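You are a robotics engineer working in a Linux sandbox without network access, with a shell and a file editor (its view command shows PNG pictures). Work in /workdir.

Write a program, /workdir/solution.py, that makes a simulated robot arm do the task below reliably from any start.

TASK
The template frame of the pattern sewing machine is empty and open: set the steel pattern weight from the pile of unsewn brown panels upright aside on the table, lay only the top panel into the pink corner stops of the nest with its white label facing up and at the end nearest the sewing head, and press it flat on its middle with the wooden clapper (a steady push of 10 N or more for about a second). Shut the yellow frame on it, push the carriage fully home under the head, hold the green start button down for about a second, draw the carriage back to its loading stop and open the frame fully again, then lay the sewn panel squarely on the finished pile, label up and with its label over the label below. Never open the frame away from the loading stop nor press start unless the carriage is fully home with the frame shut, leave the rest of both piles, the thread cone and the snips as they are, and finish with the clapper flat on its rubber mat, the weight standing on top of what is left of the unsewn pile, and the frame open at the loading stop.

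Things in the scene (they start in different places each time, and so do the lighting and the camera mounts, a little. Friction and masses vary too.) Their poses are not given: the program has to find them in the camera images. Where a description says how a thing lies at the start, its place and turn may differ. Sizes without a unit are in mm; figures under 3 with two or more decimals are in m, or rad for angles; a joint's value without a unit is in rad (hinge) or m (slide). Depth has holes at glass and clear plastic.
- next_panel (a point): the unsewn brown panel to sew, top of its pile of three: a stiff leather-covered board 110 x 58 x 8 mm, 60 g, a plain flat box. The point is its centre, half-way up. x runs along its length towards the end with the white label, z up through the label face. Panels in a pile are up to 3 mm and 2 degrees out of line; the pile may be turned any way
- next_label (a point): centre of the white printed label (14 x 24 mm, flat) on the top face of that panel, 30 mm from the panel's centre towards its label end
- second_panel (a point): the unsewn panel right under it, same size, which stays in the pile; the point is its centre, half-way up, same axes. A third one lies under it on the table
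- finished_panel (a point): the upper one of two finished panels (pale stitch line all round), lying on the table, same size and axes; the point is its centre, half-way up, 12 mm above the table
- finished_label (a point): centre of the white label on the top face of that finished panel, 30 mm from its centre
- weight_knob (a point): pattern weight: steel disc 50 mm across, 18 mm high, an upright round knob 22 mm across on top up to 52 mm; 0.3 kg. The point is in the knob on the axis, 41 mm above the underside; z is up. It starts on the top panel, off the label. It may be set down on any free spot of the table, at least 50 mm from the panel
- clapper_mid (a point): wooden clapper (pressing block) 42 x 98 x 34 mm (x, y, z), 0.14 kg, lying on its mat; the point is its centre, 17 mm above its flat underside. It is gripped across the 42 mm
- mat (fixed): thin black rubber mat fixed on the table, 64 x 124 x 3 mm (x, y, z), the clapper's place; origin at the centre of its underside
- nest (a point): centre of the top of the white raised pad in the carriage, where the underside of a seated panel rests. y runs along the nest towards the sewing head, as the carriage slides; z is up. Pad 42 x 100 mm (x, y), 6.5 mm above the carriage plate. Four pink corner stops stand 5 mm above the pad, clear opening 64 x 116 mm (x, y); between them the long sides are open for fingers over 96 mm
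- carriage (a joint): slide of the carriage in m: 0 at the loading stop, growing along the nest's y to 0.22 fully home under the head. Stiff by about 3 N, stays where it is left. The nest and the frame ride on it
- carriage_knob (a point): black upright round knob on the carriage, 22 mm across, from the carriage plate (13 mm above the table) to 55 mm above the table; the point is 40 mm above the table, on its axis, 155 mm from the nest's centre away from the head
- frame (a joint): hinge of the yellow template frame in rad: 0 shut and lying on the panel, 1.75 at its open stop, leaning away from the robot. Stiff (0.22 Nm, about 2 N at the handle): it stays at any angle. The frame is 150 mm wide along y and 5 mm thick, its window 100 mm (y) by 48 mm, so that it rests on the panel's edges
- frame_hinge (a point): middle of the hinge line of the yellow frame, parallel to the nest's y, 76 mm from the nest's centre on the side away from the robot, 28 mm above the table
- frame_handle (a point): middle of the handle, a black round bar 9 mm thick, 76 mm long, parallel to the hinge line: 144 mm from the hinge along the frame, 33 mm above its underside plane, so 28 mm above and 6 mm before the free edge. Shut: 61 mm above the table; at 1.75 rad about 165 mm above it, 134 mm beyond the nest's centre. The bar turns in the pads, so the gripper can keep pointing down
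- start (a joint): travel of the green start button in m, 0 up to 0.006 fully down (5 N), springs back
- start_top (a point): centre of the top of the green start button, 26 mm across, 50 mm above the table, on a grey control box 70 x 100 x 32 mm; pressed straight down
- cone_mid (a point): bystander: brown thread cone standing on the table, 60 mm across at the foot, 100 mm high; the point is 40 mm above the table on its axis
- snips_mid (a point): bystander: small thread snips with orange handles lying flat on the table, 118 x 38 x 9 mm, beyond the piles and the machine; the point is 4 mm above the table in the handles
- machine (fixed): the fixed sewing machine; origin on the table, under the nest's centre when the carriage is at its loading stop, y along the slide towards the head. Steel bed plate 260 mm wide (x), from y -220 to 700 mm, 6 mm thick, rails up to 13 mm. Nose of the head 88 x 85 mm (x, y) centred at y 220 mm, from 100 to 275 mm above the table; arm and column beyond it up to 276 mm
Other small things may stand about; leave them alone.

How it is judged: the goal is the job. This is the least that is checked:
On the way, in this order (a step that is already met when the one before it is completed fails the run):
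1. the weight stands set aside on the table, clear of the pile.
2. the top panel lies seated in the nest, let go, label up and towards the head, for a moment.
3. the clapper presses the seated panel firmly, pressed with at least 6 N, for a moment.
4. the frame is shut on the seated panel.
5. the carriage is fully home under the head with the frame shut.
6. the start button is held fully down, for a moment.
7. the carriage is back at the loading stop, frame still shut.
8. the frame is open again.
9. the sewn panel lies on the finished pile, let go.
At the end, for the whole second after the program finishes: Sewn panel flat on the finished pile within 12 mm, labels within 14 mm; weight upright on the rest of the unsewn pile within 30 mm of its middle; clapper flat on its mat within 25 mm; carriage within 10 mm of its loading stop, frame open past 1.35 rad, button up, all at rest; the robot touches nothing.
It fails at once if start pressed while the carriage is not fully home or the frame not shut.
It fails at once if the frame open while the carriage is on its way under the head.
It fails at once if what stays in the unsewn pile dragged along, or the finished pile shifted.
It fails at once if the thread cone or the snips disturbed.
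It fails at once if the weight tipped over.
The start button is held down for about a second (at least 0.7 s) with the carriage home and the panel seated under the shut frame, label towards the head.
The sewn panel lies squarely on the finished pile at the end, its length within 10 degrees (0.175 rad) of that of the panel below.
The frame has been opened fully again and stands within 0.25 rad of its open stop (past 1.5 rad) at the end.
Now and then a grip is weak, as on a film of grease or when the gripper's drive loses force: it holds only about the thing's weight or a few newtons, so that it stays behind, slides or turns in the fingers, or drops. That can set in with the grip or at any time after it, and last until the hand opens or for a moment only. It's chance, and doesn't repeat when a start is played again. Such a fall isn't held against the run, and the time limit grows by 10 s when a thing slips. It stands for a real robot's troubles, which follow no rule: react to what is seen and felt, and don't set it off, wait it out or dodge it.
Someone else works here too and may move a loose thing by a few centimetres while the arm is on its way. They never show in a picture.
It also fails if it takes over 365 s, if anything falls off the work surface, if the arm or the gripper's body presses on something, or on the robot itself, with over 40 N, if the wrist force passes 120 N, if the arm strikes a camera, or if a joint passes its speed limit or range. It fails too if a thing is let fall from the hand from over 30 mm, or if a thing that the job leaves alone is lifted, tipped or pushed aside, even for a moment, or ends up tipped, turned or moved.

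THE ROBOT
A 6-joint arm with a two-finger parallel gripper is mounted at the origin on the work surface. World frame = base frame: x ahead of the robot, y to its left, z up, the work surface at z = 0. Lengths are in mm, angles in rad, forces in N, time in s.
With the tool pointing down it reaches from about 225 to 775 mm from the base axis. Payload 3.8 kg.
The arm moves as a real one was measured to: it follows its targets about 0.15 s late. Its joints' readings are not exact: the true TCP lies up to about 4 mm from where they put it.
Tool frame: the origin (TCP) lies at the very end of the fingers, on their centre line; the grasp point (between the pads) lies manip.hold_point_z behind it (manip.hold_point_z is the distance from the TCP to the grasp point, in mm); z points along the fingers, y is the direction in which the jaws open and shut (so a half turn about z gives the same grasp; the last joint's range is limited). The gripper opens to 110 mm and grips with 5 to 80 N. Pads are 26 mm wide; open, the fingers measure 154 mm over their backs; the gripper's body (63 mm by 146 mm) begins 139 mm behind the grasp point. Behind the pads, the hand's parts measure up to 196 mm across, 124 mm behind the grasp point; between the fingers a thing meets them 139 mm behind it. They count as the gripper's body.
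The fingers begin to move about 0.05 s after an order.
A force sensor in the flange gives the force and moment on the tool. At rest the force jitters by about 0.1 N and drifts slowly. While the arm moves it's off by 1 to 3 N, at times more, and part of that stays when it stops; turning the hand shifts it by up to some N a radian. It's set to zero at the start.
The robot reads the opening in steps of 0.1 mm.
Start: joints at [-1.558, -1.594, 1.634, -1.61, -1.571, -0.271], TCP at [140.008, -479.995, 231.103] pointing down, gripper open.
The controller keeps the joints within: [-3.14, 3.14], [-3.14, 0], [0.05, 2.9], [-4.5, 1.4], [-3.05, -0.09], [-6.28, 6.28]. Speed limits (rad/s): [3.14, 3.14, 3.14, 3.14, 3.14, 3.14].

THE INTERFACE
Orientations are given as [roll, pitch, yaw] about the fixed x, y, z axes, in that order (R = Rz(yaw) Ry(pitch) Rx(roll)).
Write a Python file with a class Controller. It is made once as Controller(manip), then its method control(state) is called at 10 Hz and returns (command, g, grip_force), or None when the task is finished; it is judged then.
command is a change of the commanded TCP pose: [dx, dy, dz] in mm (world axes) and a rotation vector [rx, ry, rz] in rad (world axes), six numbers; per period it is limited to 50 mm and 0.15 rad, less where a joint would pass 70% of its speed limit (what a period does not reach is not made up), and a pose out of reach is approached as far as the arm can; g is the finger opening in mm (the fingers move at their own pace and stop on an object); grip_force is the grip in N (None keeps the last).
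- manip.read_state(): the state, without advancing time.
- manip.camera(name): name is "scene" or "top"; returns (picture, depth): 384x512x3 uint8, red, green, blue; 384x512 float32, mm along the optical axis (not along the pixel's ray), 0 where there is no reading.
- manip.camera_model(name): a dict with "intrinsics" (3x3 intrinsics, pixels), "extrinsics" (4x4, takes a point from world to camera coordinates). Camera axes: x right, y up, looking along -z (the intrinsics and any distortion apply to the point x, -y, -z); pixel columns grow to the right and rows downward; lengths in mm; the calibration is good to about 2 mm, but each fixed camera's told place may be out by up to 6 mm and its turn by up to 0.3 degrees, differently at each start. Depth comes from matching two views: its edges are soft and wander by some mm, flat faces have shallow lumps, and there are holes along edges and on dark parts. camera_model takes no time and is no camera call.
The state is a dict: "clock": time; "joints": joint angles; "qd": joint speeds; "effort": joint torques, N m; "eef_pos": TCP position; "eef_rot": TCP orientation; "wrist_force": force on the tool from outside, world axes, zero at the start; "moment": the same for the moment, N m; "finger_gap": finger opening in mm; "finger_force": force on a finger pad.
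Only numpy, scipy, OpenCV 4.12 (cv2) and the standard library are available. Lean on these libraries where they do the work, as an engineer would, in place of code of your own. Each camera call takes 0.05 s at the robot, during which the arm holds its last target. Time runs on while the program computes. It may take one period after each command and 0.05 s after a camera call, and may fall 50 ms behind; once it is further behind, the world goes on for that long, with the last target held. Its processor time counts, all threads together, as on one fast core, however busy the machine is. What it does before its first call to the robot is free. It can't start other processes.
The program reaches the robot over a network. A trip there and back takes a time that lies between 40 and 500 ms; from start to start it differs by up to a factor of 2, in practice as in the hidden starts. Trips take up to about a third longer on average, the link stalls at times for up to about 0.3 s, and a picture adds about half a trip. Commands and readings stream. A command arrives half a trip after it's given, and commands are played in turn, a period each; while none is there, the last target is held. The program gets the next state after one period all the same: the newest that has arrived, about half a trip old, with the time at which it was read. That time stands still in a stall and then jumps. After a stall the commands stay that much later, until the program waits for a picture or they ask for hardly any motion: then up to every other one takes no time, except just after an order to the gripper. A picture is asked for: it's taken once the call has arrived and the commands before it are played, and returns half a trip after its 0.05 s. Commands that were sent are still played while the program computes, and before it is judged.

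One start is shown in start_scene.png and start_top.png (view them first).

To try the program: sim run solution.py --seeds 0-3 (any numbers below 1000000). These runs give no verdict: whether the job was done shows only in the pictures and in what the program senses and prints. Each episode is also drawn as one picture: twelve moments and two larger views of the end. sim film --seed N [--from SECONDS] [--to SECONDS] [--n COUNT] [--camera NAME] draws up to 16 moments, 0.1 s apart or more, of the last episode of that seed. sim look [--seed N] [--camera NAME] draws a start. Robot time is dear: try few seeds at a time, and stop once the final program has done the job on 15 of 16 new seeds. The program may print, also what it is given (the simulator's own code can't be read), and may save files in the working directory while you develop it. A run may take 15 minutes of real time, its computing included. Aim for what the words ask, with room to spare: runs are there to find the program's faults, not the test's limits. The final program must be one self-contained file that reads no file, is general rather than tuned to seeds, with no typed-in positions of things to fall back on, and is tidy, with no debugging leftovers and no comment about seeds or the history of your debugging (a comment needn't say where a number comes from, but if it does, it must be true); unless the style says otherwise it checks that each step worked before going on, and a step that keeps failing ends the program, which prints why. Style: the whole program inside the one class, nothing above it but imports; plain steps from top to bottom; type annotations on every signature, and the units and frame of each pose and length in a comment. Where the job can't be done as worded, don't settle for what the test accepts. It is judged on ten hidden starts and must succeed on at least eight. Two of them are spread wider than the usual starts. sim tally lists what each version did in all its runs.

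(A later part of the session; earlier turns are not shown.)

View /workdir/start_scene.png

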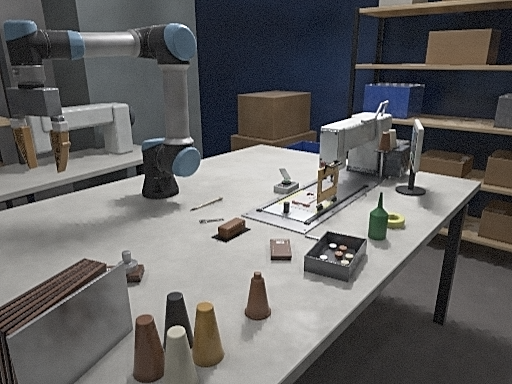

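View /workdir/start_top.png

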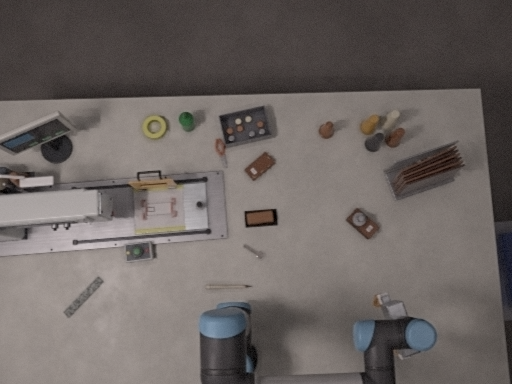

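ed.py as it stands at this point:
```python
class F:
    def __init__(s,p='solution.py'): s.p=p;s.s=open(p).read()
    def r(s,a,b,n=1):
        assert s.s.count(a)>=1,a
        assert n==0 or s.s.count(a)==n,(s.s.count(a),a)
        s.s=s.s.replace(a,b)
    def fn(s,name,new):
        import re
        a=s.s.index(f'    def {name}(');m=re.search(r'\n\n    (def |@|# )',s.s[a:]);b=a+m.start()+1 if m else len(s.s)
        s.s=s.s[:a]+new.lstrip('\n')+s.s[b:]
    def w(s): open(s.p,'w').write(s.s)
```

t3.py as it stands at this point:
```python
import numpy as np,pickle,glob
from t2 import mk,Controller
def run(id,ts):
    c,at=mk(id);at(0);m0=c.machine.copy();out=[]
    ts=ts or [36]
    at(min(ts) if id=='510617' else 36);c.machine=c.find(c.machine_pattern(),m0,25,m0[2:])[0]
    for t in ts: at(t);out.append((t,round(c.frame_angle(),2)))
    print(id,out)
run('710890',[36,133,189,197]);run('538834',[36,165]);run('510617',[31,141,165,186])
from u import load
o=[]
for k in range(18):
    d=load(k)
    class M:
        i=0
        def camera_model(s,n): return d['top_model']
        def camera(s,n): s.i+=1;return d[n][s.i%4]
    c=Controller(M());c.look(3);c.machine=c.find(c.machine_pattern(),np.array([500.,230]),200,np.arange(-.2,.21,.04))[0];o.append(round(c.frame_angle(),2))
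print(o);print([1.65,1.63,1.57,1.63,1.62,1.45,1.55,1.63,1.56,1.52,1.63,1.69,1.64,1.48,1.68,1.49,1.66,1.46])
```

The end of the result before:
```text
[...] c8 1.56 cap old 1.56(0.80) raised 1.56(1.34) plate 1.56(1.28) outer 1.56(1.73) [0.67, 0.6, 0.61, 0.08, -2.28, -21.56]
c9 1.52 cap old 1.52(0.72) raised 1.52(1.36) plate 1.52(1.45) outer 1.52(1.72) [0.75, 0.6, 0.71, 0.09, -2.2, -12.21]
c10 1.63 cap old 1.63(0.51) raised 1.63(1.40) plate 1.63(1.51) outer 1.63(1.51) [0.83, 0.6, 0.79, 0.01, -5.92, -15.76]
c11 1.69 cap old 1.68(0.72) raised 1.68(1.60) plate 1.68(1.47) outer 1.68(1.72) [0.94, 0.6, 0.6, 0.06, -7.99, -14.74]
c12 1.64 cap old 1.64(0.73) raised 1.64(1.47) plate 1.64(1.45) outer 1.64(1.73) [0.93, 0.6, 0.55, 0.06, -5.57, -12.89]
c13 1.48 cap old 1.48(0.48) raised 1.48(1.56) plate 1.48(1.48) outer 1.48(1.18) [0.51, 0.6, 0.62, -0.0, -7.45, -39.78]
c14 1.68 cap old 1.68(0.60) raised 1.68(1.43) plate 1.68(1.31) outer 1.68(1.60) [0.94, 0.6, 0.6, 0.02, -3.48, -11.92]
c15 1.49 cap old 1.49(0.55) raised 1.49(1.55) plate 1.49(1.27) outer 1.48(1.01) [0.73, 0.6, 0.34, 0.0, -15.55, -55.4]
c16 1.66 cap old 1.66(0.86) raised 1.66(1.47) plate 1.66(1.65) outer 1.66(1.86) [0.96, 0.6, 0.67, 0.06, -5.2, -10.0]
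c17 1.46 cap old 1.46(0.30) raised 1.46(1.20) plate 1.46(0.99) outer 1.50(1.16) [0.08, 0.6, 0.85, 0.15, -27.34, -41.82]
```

```bash
cd /workdir && cat > t10.py <<'E'
import numpy as np,pickle
D=pickle.load(open('fa.pkl','rb'));A=np.arange(0,1.8,.01)
for wr in(0,.5,.8,1):
  for lo,sc in((25,50),(20,40),(15,50)):
    f=lambda R:R[:,0]+wr*R[:,1]+2*(R[:,2]-R[:,3])-np.clip((np.abs(R[:,4])-lo)/sc,0,1)
    g=lambda R:R[:,0]+2*(R[:,2]-R[:,3])-np.clip((np.abs(R[:,4])-25)/50,0,1)
    m=[];e=0
    for id,t,n,R in D:
        s=f(R);i=s.argmax();m.append((round(s[i]-s[np.abs(A-A[i])>.09].max(),2),id,A[i].round(2),A[np.where(np.abs(A-A[i])>.09,s,-9).argmax()].round(2)));e=max(e,abs(A[i]-A[g(R).argmax()]))
    print(wr,lo,sc,e.round(2) if e else 0,[tuple(map(str,x)) for x in sorted(m)[:4]])
E
python3 t10.py
```

```text
0 25 50 0 [('0.07', '538834', '0.42', '0.64'), ('0.45', '598979', '1.73', '1.63'), ('0.49', '598979', '1.73', '1.63'), ('0.51', '710890', '0.74', '0.87')]
0 20 40 0.01 [('0.07', '538834', '0.42', '0.64'), ('0.51', '598979', '1.73', '1.63'), ('0.51', '710890', '0.74', '0.87'), ('0.53', '710890', '0.74', '0.87')]
0 15 50 0.04 [('0.07', '538834', '0.42', '0.64'), ('0.51', '710890', '0.74', '0.87'), ('0.53', '710890', '0.74', '0.87'), ('0.55', '710890', '0.74', '0.86')]
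0.5 25 50 0.01 [('0.16', '538834', '0.42', '0.64'), ('0.72', '598979', '1.73', '1.63'), ('0.72', '710890', '0.74', '0.86'), ('0.73', '710890', '0.74', '0.86')]
0.5 20 40 0.01 [('0.16', '538834', '0.42', '0.64'), ('0.72', '710890', '0.74', '0.86'), ('0.73', '710890', '0.74', '0.86'), ('0.75', '710890', '0.74', '0.86')]
0.5 15 50 0.04 [('0.16', '538834', '0.42', '0.64'), ('0.72', '710890', '0.74', '0.86'), ('0.73', '710890', '0.74', '0.86'), ('0.75', '710890', '0.74', '0.86')]
0.8 25 50 0.02 [('0.21', '538834', '0.42', '0.64'), ('0.85', '710890', '0.74', '0.86'), ('0.85', '710890', '0.74', '0.86'), ('0.86', '510617', '0.02', '0.23')]
0.8 20 40 0.02 [('0.21', '538834', '0.42', '0.64'), ('0.85', '710890', '0.74', '0.86'), ('0.85', '710890', '0.74', '0.86'), ('0.86', '510617', '0.02', '0.23')]
0.8 15 50 0.04 [('0.21', '538834', '0.42', '0.64'), ('0.85', '710890', '0.74', '0.86'), ('0.85', '710890', '0.74', '0.86'), ('0.86', '710890', '0.74', '0.85')]
1 25 50 0.02 [('0.25', '538834', '0.42', '0.64'), ('0.92', '510617', '0.02', '0.23'), ('0.92', '510617', '0.02', '0.23'), ('0.93', '510617', '0.02', '0.23')]
1 20 40 0.02 [('0.25', '538834', '0.42', '0.64'), ('0.92', '510617', '0.02', '0.23'), ('0.92', '510617', '0.02', '0.23'), ('0.93', '510617', '0.02', '0.23')]
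1 15 50 0.04 [('0.25', '538834', '0.42', '0.64'), ('0.93', '710890', '0.74', '0.85'), ('0.93', '710890', '0.74', '0.86'), ('0.93', '710890', '0.74', '0.86')]
```

```bash
cd /workdir && python3 - <<'E'
from ed import F
f=F()
f.r('''            handle = self.on_frame(angle, bar)
            beside''','''            handle, face = self.on_frame(angle, bar), self.on_frame(angle, plate)  # mm, world
            beside''')
f.r('''            on_plate = self.sample("orange", self.on_frame(angle, plate)).mean()
''','''            misfit = abs(np.median(self.sample("height", face) - face[:, 2]))  # mm
            on_plate = self.sample("orange", face).mean()
''')
f.r('''dark + 2 * (raised + on_plate - past_edge))''','''dark + 0.8 * raised + 2 * (on_plate - past_edge) - np.clip((misfit - 25) / 50, 0, 1))''')
f.w()
E
python3 t3.py; awk 'length>122' solution.py; sim run solution.py --seeds 300-303 | tee -a runs/final.txt
```

```text
710890 [(36, 1.74), (133, 1.74), (189, 0.74), (197, 0.74)]
538834 [(36, 1.74), (165, 0.42)]
510617 [(31, 1.61), (141, 1.61), (165, 0.02), (186, 0.02)]
[1.65, 1.63, 1.56, 1.62, 1.61, 1.45, 1.55, 1.63, 1.56, 1.52, 1.63, 1.68, 1.64, 1.48, 1.68, 1.49, 1.66, 1.46]
[1.65, 1.63, 1.57, 1.63, 1.62, 1.45, 1.55, 1.63, 1.56, 1.52, 1.63, 1.69, 1.64, 1.48, 1.68, 1.49, 1.66, 1.46]
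seed 300: ran (229.09 s, 5.17 s of it while the program computed)
  peaks (forces smoothed over 0.04 s; joint_speed as a share of its limit): {'wrist_N': 44.17, 'joint_speed': 0.52}
  printed:
    The job is done.
seed 301: ran (222.55 s, 4.7 s of it while the program computed)
  peaks (forces smoothed over 0.04 s; joint_speed as a share of its limit): {'wrist_N': 35.49, 'joint_speed': 0.55}
  printed:
    The job is done.
seed 302: ran (220.71 s, 4.36 s of it while the program computed)
  peaks (forces smoothed over 0.04 s; joint_speed as a share of its limit): {'wrist_N': 31.34, 'joint_speed': 0.56}
  printed:
    The job is done.
seed 303: ran (240.93 s, 4.53 s of it while the program computed)
  peaks (forces smoothed over 0.04 s; joint_speed as a share of its limit): {'wrist_N': 40.7, 'joint_speed': 0.51}
  printed:
    The job is done.
seed 300 drawn, picture: /workdir/pics/film_56_300.png
seed 301 drawn, picture: /workdir/pics/film_56_301.png
seed 302 drawn, picture: /workdir/pics/film_56_302.png
seed 303 drawn, picture: /workdir/pics/film_56_303.png
4 run
```

View /workdir/pics/film_56_300.png

```bash
cd /workdir && sim run solution.py --seeds 304-307 | tee -a runs/final.txt
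```

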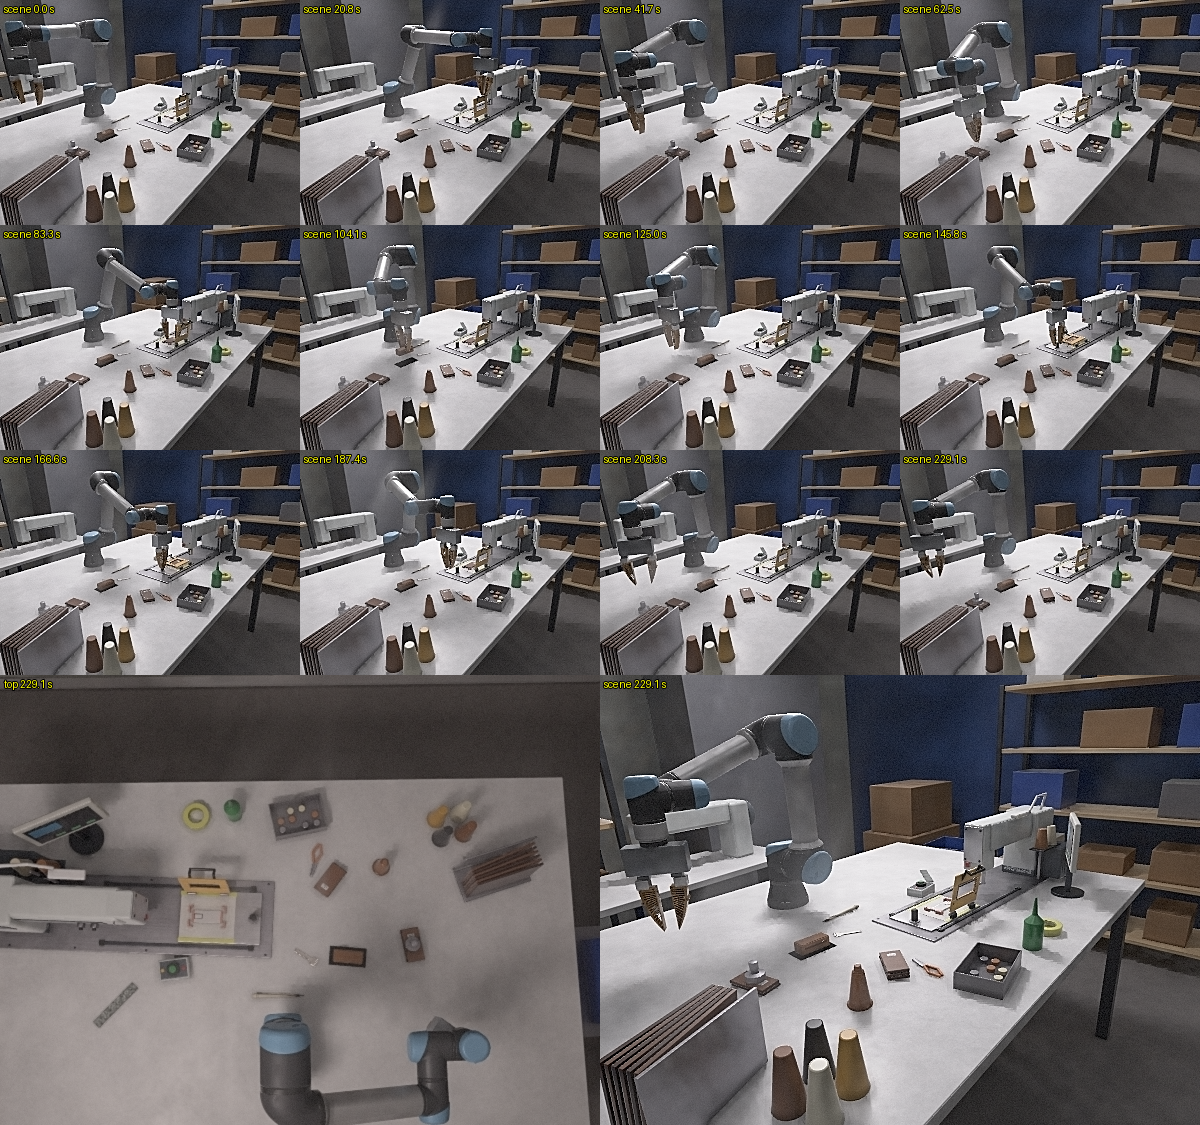

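```text
seed 304: ran (235.85 s, 4.17 s of it while the program computed)
  peaks (forces smoothed over 0.04 s; joint_speed as a share of its limit): {'wrist_N': 36.12, 'joint_speed': 0.43}
  printed:
    Could not lay the panel into the nest: the panel slipped out of the fingers
    The clapper slides in the fingers; gripping it anew.
    The job is done.
seed 305: ran (223.71 s, 4.25 s of it while the program computed)
  peaks (forces smoothed over 0.04 s; joint_speed as a share of its limit): {'wrist_N': 33.51, 'joint_speed': 0.53}
  printed:
    The job is done.
seed 306: ran (247.28 s, 4.55 s of it while the program computed)
  peaks (forces smoothed over 0.04 s; joint_speed as a share of its limit): {'wrist_N': 33.71, 'joint_speed': 0.5}
  printed:
    Could not set the weight aside: the weight slipped out of the fingers
    Could not set the weight aside: the weight slipped out of the fingers
    The job is done.
seed 307: ran (237.68 s, 4.2 s of it while the program computed)
  peaks (forces smoothed over 0.04 s; joint_speed as a share of its limit): {'wrist_N': 46.76, 'joint_speed': 0.46}
  printed:
    The job is done.
seed 304 drawn, picture: /workdir/pics/film_60_304.png
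seed 305 drawn, picture: /workdir/pics/film_60_305.png
seed 306 drawn, picture: /workdir/pics/film_60_306.png
seed 307 drawn, picture: /workdir/pics/film_60_307.png
4 run
```

View /workdir/pics/film_60_306.png

View /workdir/pics/film_60_304.png

```bash
cd /workdir && sim tally | tail -2; sim film --seed 306 --from 42 --to 90 --n 16 --camera scene
```

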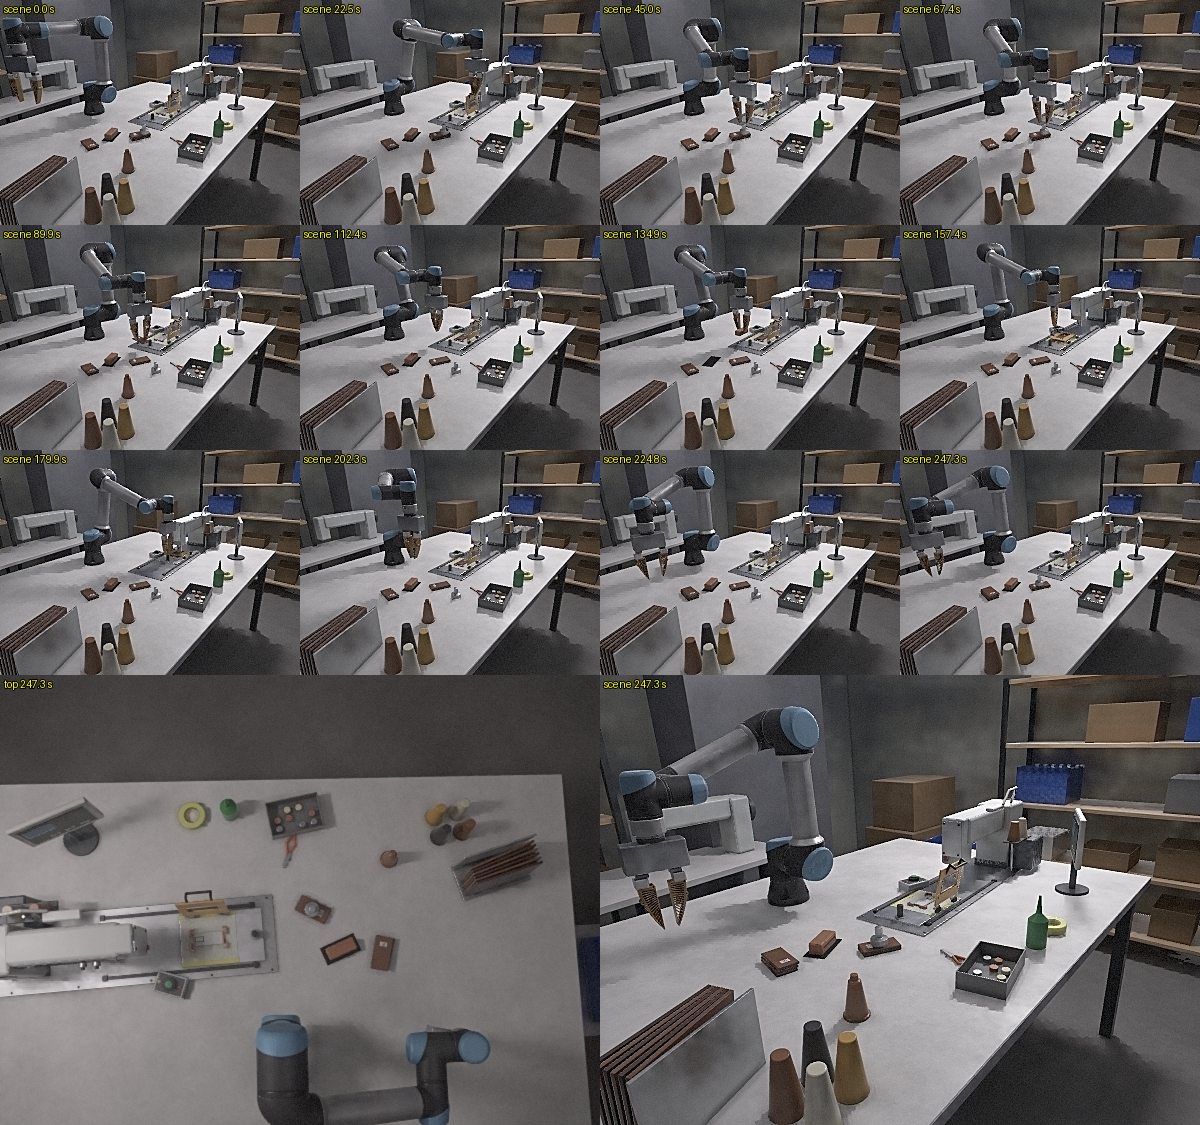

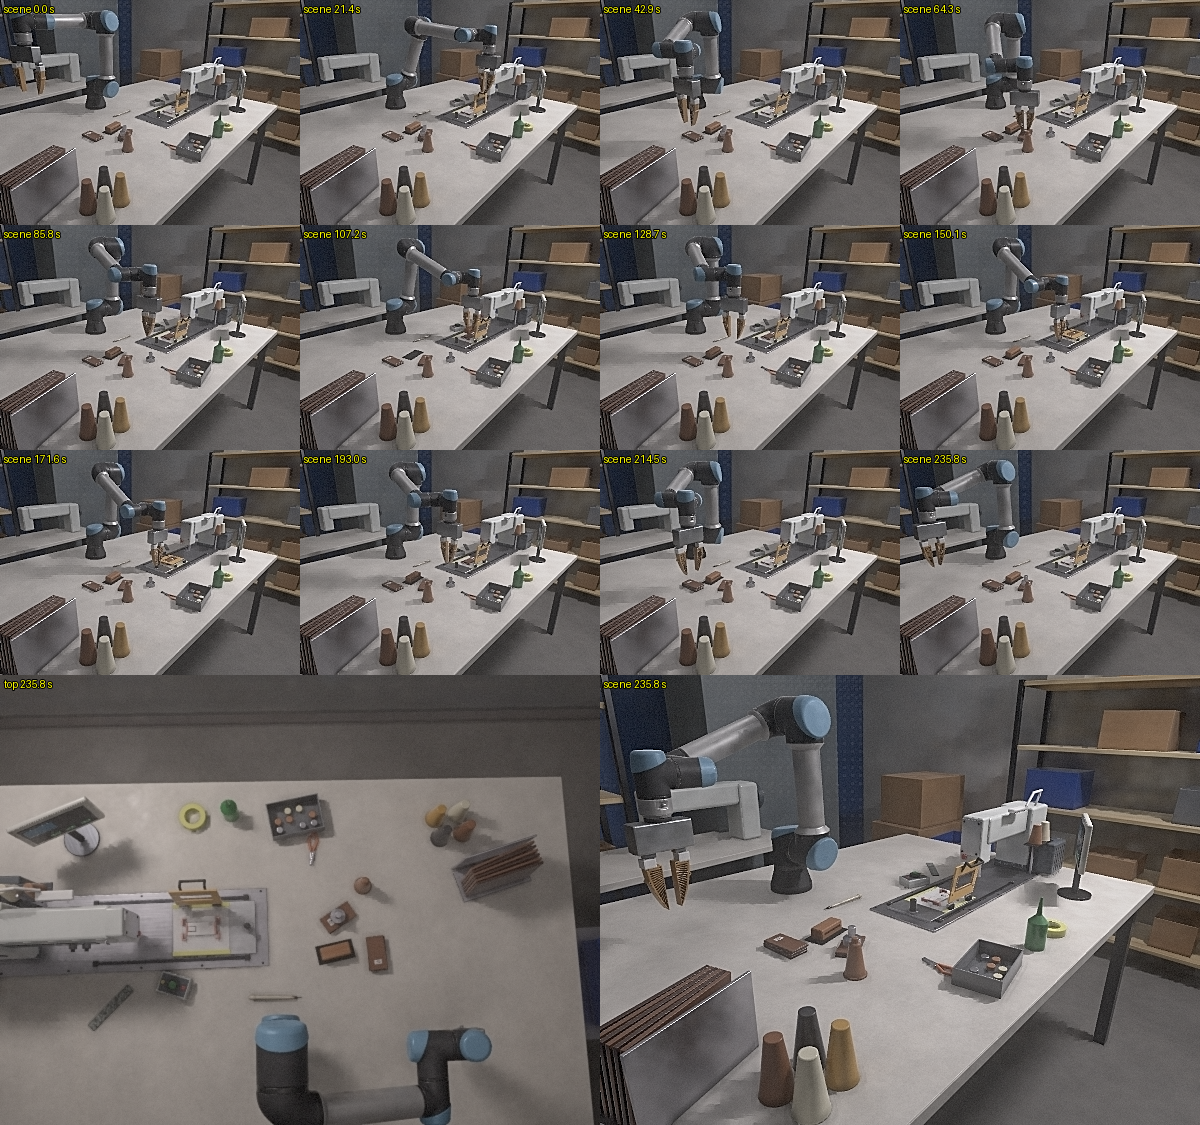

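```text
version 13, dev.py: 1 runs, on seeds 207; peak wrist force 46 N, highest fall 0 mm, largest shift of a thing to be left alone 0 mm
version 14, solution.py as it stands: 8 runs, on seeds 300-307; peak wrist force 47 N, highest fall 0 mm, largest shift of a thing to be left alone 0 mm
picture: /workdir/pics/part_3_306.png
```

View /workdir/pics/part_3_306.png

```bash
cd /workdir && sim film --seed 304 --from 68 --to 86 --n 16 --camera scene
```

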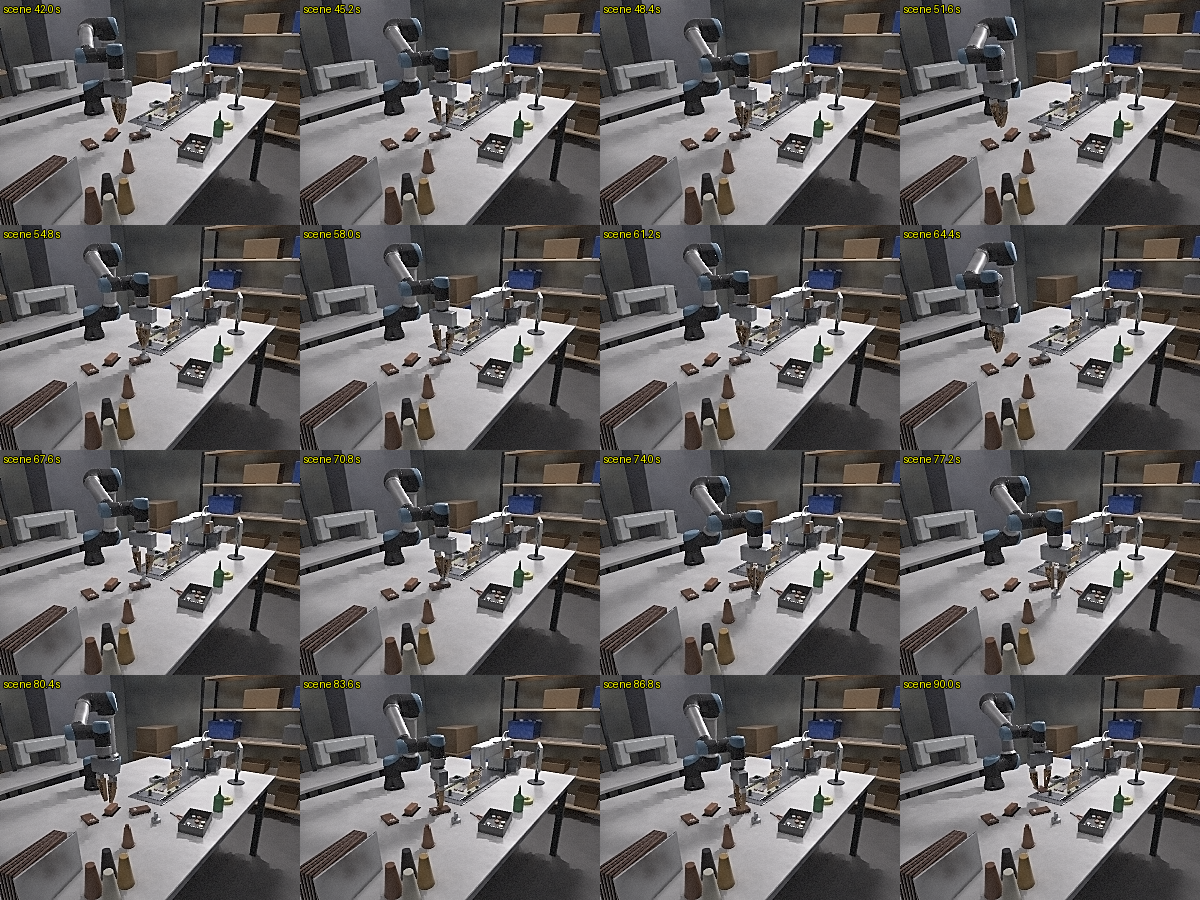

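```text
picture: /workdir/pics/part_4_304.png
```

View /workdir/pics/part_4_304.png

```bash
cd /workdir && sim run solution.py --seeds 308-311 | tee -a runs/final.txt
```

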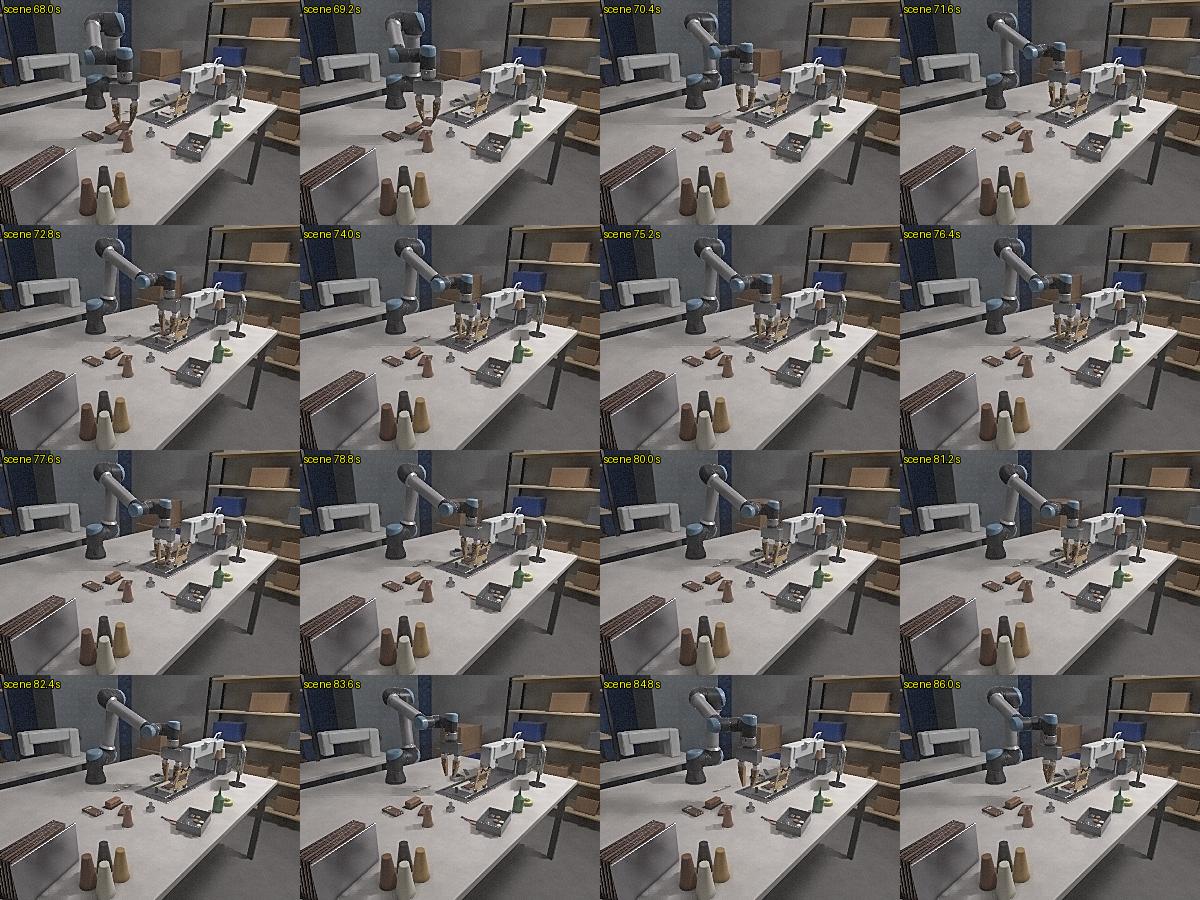

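```text
seed 308: ran (241.02 s, 4.62 s of it while the program computed)
  peaks (forces smoothed over 0.04 s; joint_speed as a share of its limit): {'wrist_N': 46.56, 'joint_speed': 0.55}
  printed:
    Could not lay the panel into the nest: the panel slipped out of the fingers
    The grip does not feel firm; taking it anew.
    The job is done.
seed 309: ran (222.61 s, 4.51 s of it while the program computed)
  peaks (forces smoothed over 0.04 s; joint_speed as a share of its limit): {'wrist_N': 32.12, 'joint_speed': 0.51}
  printed:
    The job is done.
seed 310: ran (226.96 s, 4.35 s of it while the program computed)
  peaks (forces smoothed over 0.04 s; joint_speed as a share of its limit): {'wrist_N': 40.1, 'joint_speed': 0.54}
  printed:
    The job is done.
seed 311: ran (234.07 s, 4.4 s of it while the program computed)
  peaks (forces smoothed over 0.04 s; joint_speed as a share of its limit): {'wrist_N': 41.07, 'joint_speed': 0.43}
  printed:
    The job is done.
seed 308 drawn, picture: /workdir/pics/film_64_308.png
seed 309 drawn, picture: /workdir/pics/film_64_309.png
seed 310 drawn, picture: /workdir/pics/film_64_310.png
seed 311 drawn, picture: /workdir/pics/film_64_311.png
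4 run
```

```bash
cd /workdir && sim film --seed 308 --from 62 --to 100 --n 16 --camera scene; sim tally | tail -1
```

```bash
cd /workdir && sim run solution.py --seeds 312-315 | tee -a runs/final.txt; sim tally | tail -1; ls pics | grep -E '_3[01][0-9]'
```

```text
picture: /workdir/pics/part_5_308.png
version 14, solution.py as it stands: 12 runs, on seeds 300-311; peak wrist force 47 N, highest fall 0 mm, largest shift of a thing to be left alone 0 mm
```

```text
seed 312: ran (240.43 s, 6.3 s of it while the program computed)
  peaks (forces smoothed over 0.04 s; joint_speed as a share of its limit): {'wrist_N': 46.19, 'joint_speed': 0.53}
  printed:
    The job is done.
seed 313: ran (231.94 s, 4.75 s of it while the program computed)
  peaks (forces smoothed over 0.04 s; joint_speed as a share of its limit): {'wrist_N': 37.78, 'joint_speed': 0.51}
  printed:
    Could not set the weight aside: the weight slipped out of the fingers
    The job is done.
seed 314: ran (219.09 s, 5.48 s of it while the program computed)
  peaks (forces smoothed over 0.04 s; joint_speed as a share of its limit): {'wrist_N': 37.9, 'joint_speed': 0.51}
  printed:
    The job is done.
seed 315: ran (224.65 s, 5.72 s of it while the program computed)
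  peaks (forces smoothed over 0.04 s; joint_speed as a share of its limit): {'wrist_N': 47.08, 'joint_speed': 0.55}
  printed:
    The job is done.
seed 312 drawn, picture: /workdir/pics/film_68_312.png
seed 313 drawn, picture: /workdir/pics/film_68_313.png
seed 314 drawn, picture: /workdir/pics/film_68_314.png
seed 315 drawn, picture: /workdir/pics/film_68_315.png
4 run
version 14, solution.py as it stands: 16 runs, on seeds 300-315; peak wrist force 47 N, highest fall 0 mm, largest shift of a thing to be left alone 0 mm
film_56_300.png
film_56_301.png
film_56_302.png
film_56_303.png
film_60_304.png
film_60_305.png
film_60_306.png
film_60_307.png
film_64_308.png
film_64_309.png
film_64_310.png
film_64_311.png
film_68_312.png
film_68_313.png
film_68_314.png
film_68_315.png
part_3_306.png
part_4_304.png
part_5_308.png
```

```bash
cd /workdir && python3 - <<'E'
import cv2,glob,numpy as np
fs=sorted(glob.glob('pics/film_*_3[01][0-9].png'),key=lambda p:p[-7:]);o=[]
for p in fs:
    I=cv2.imread(p)[790:1020,130:500];I=cv2.resize((I*1.25).clip(0,255).astype('u1'),None,fx=1.3,fy=1.3,interpolation=cv2.INTER_CUBIC);cv2.putText(I,p[-7:-4],(4,290),0,.7,(0,0,255),2);o.append(I)
cv2.imwrite('a.png',np.vstack([np.hstack(o[i:i+4]) for i in range(0,16,4)]))
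E
awk 'length>122' solution.py; grep -n -i -E 'seed|debug|open\(|print' solution.py; wc -l solution.py
```

View /workdir/a.png

View /workdir/pics/part_5_308.png

```text
101:            print("The job is done.")
104:            print(f"Stopped: {error}")
138:            print(f"Could not {name}: {reason}")
317:            print("The clapper slides in the fingers; gripping it anew.")
825:            print("The grip does not feel firm; taking it anew.")
1051 solution.py
```

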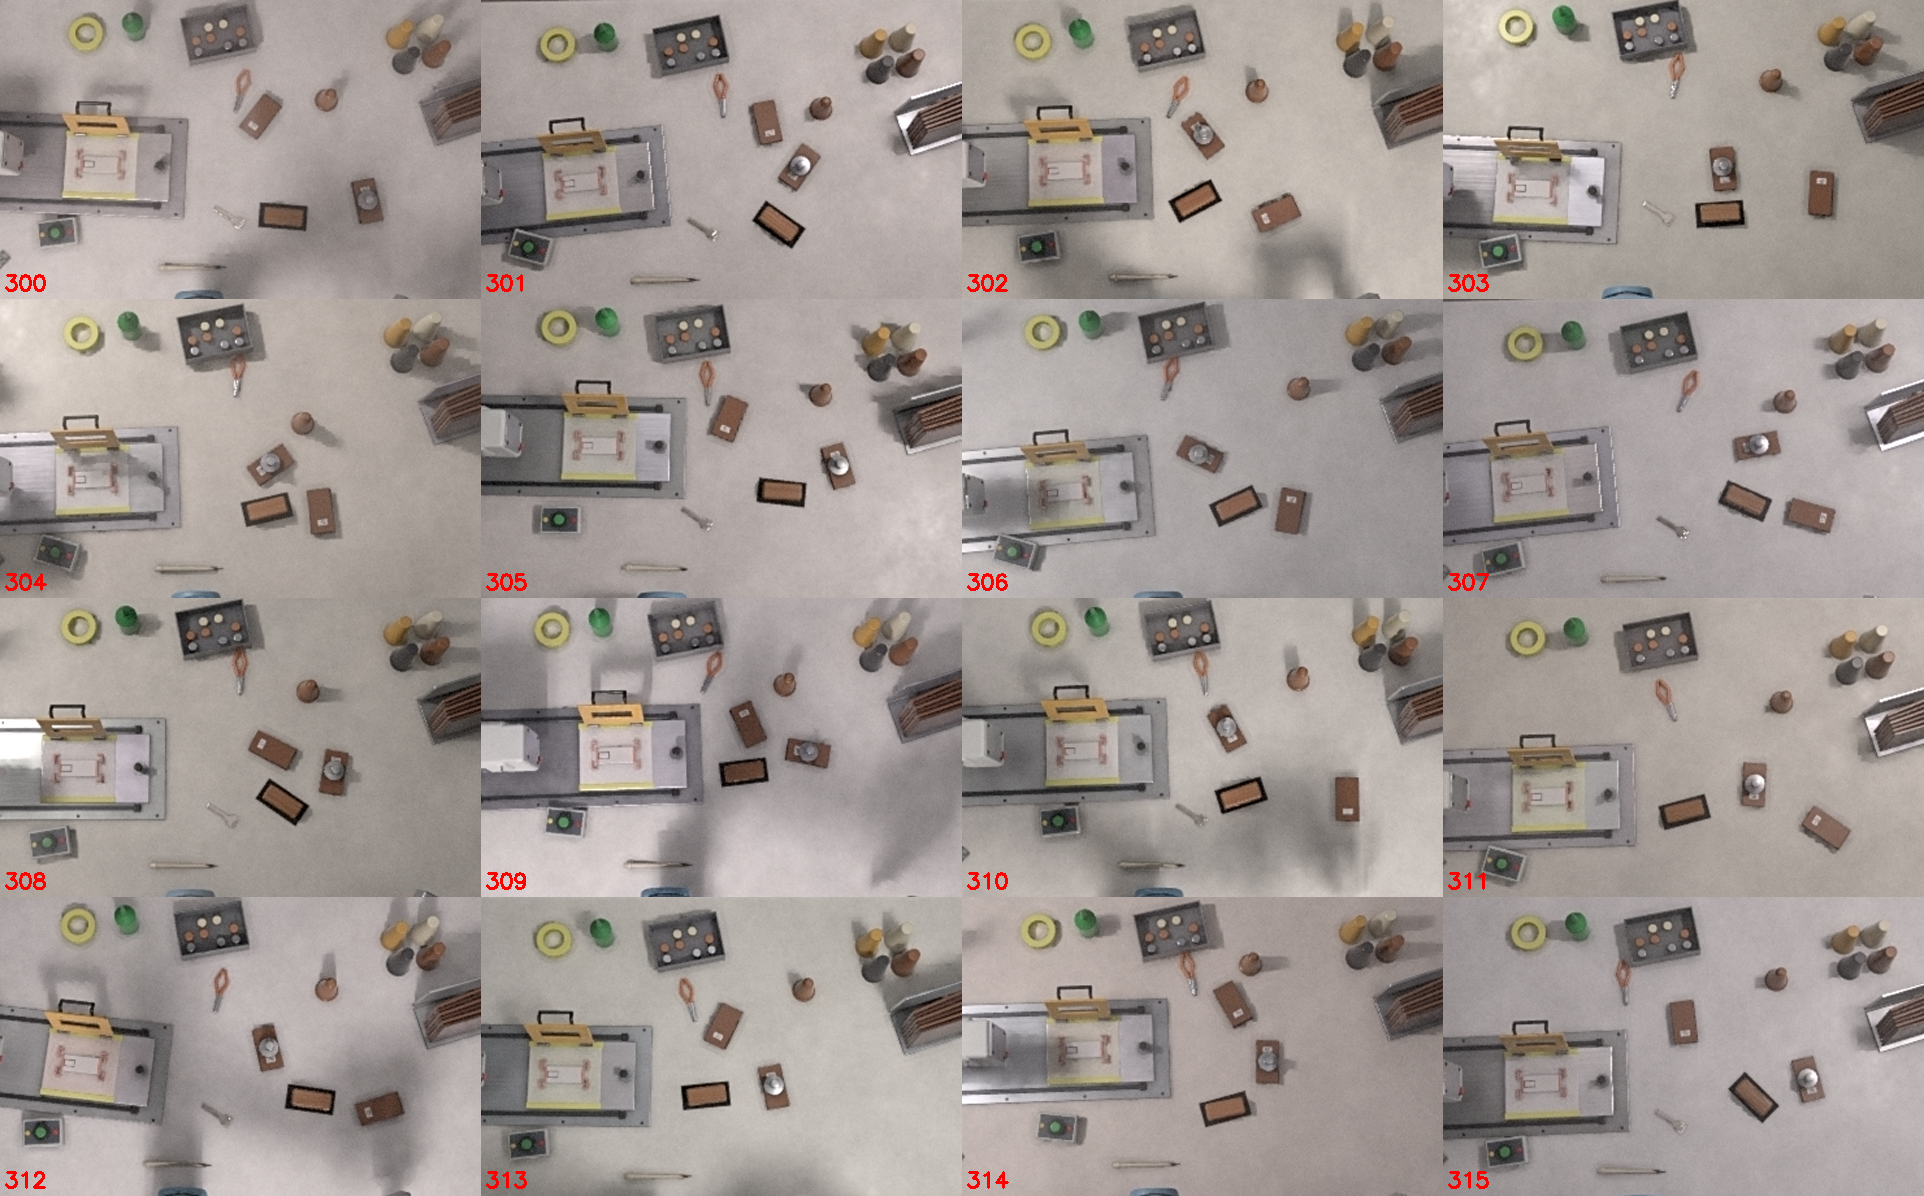

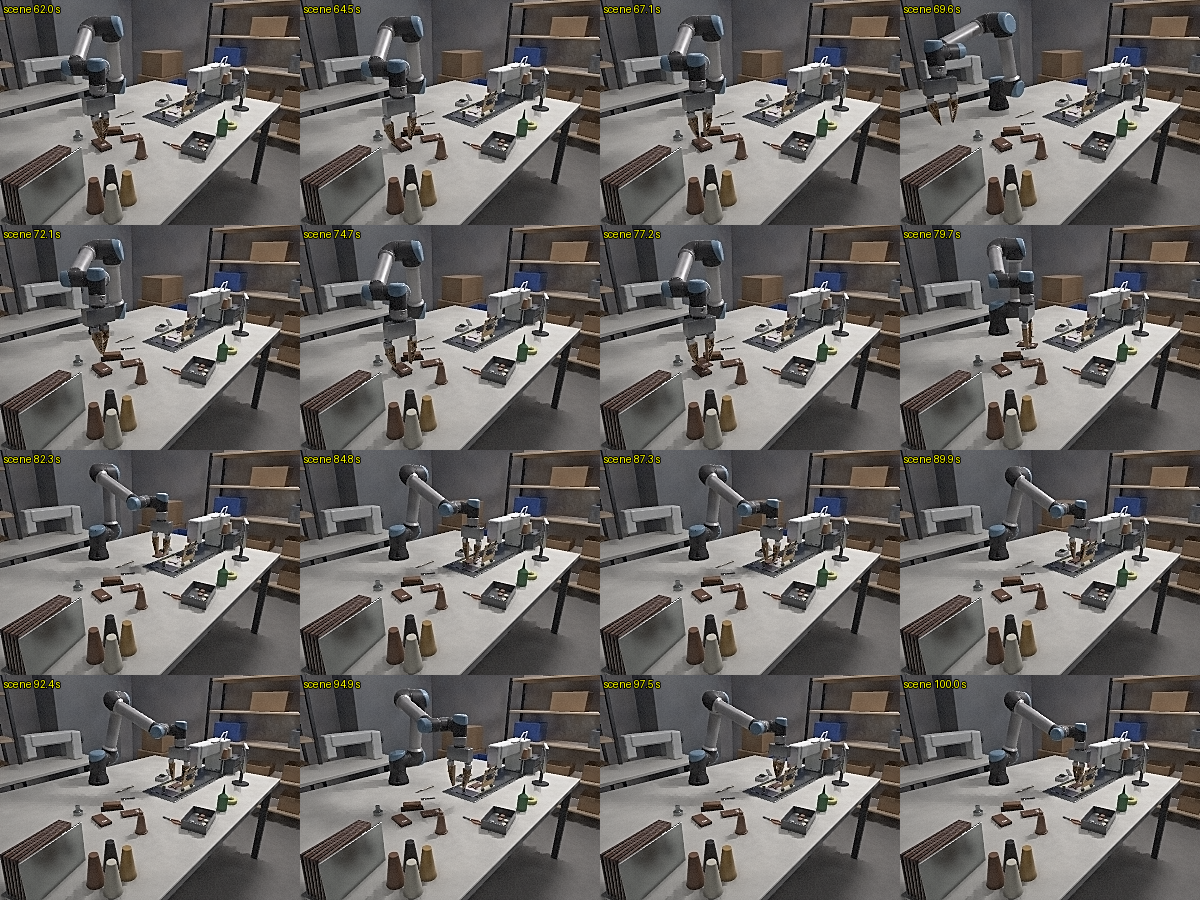

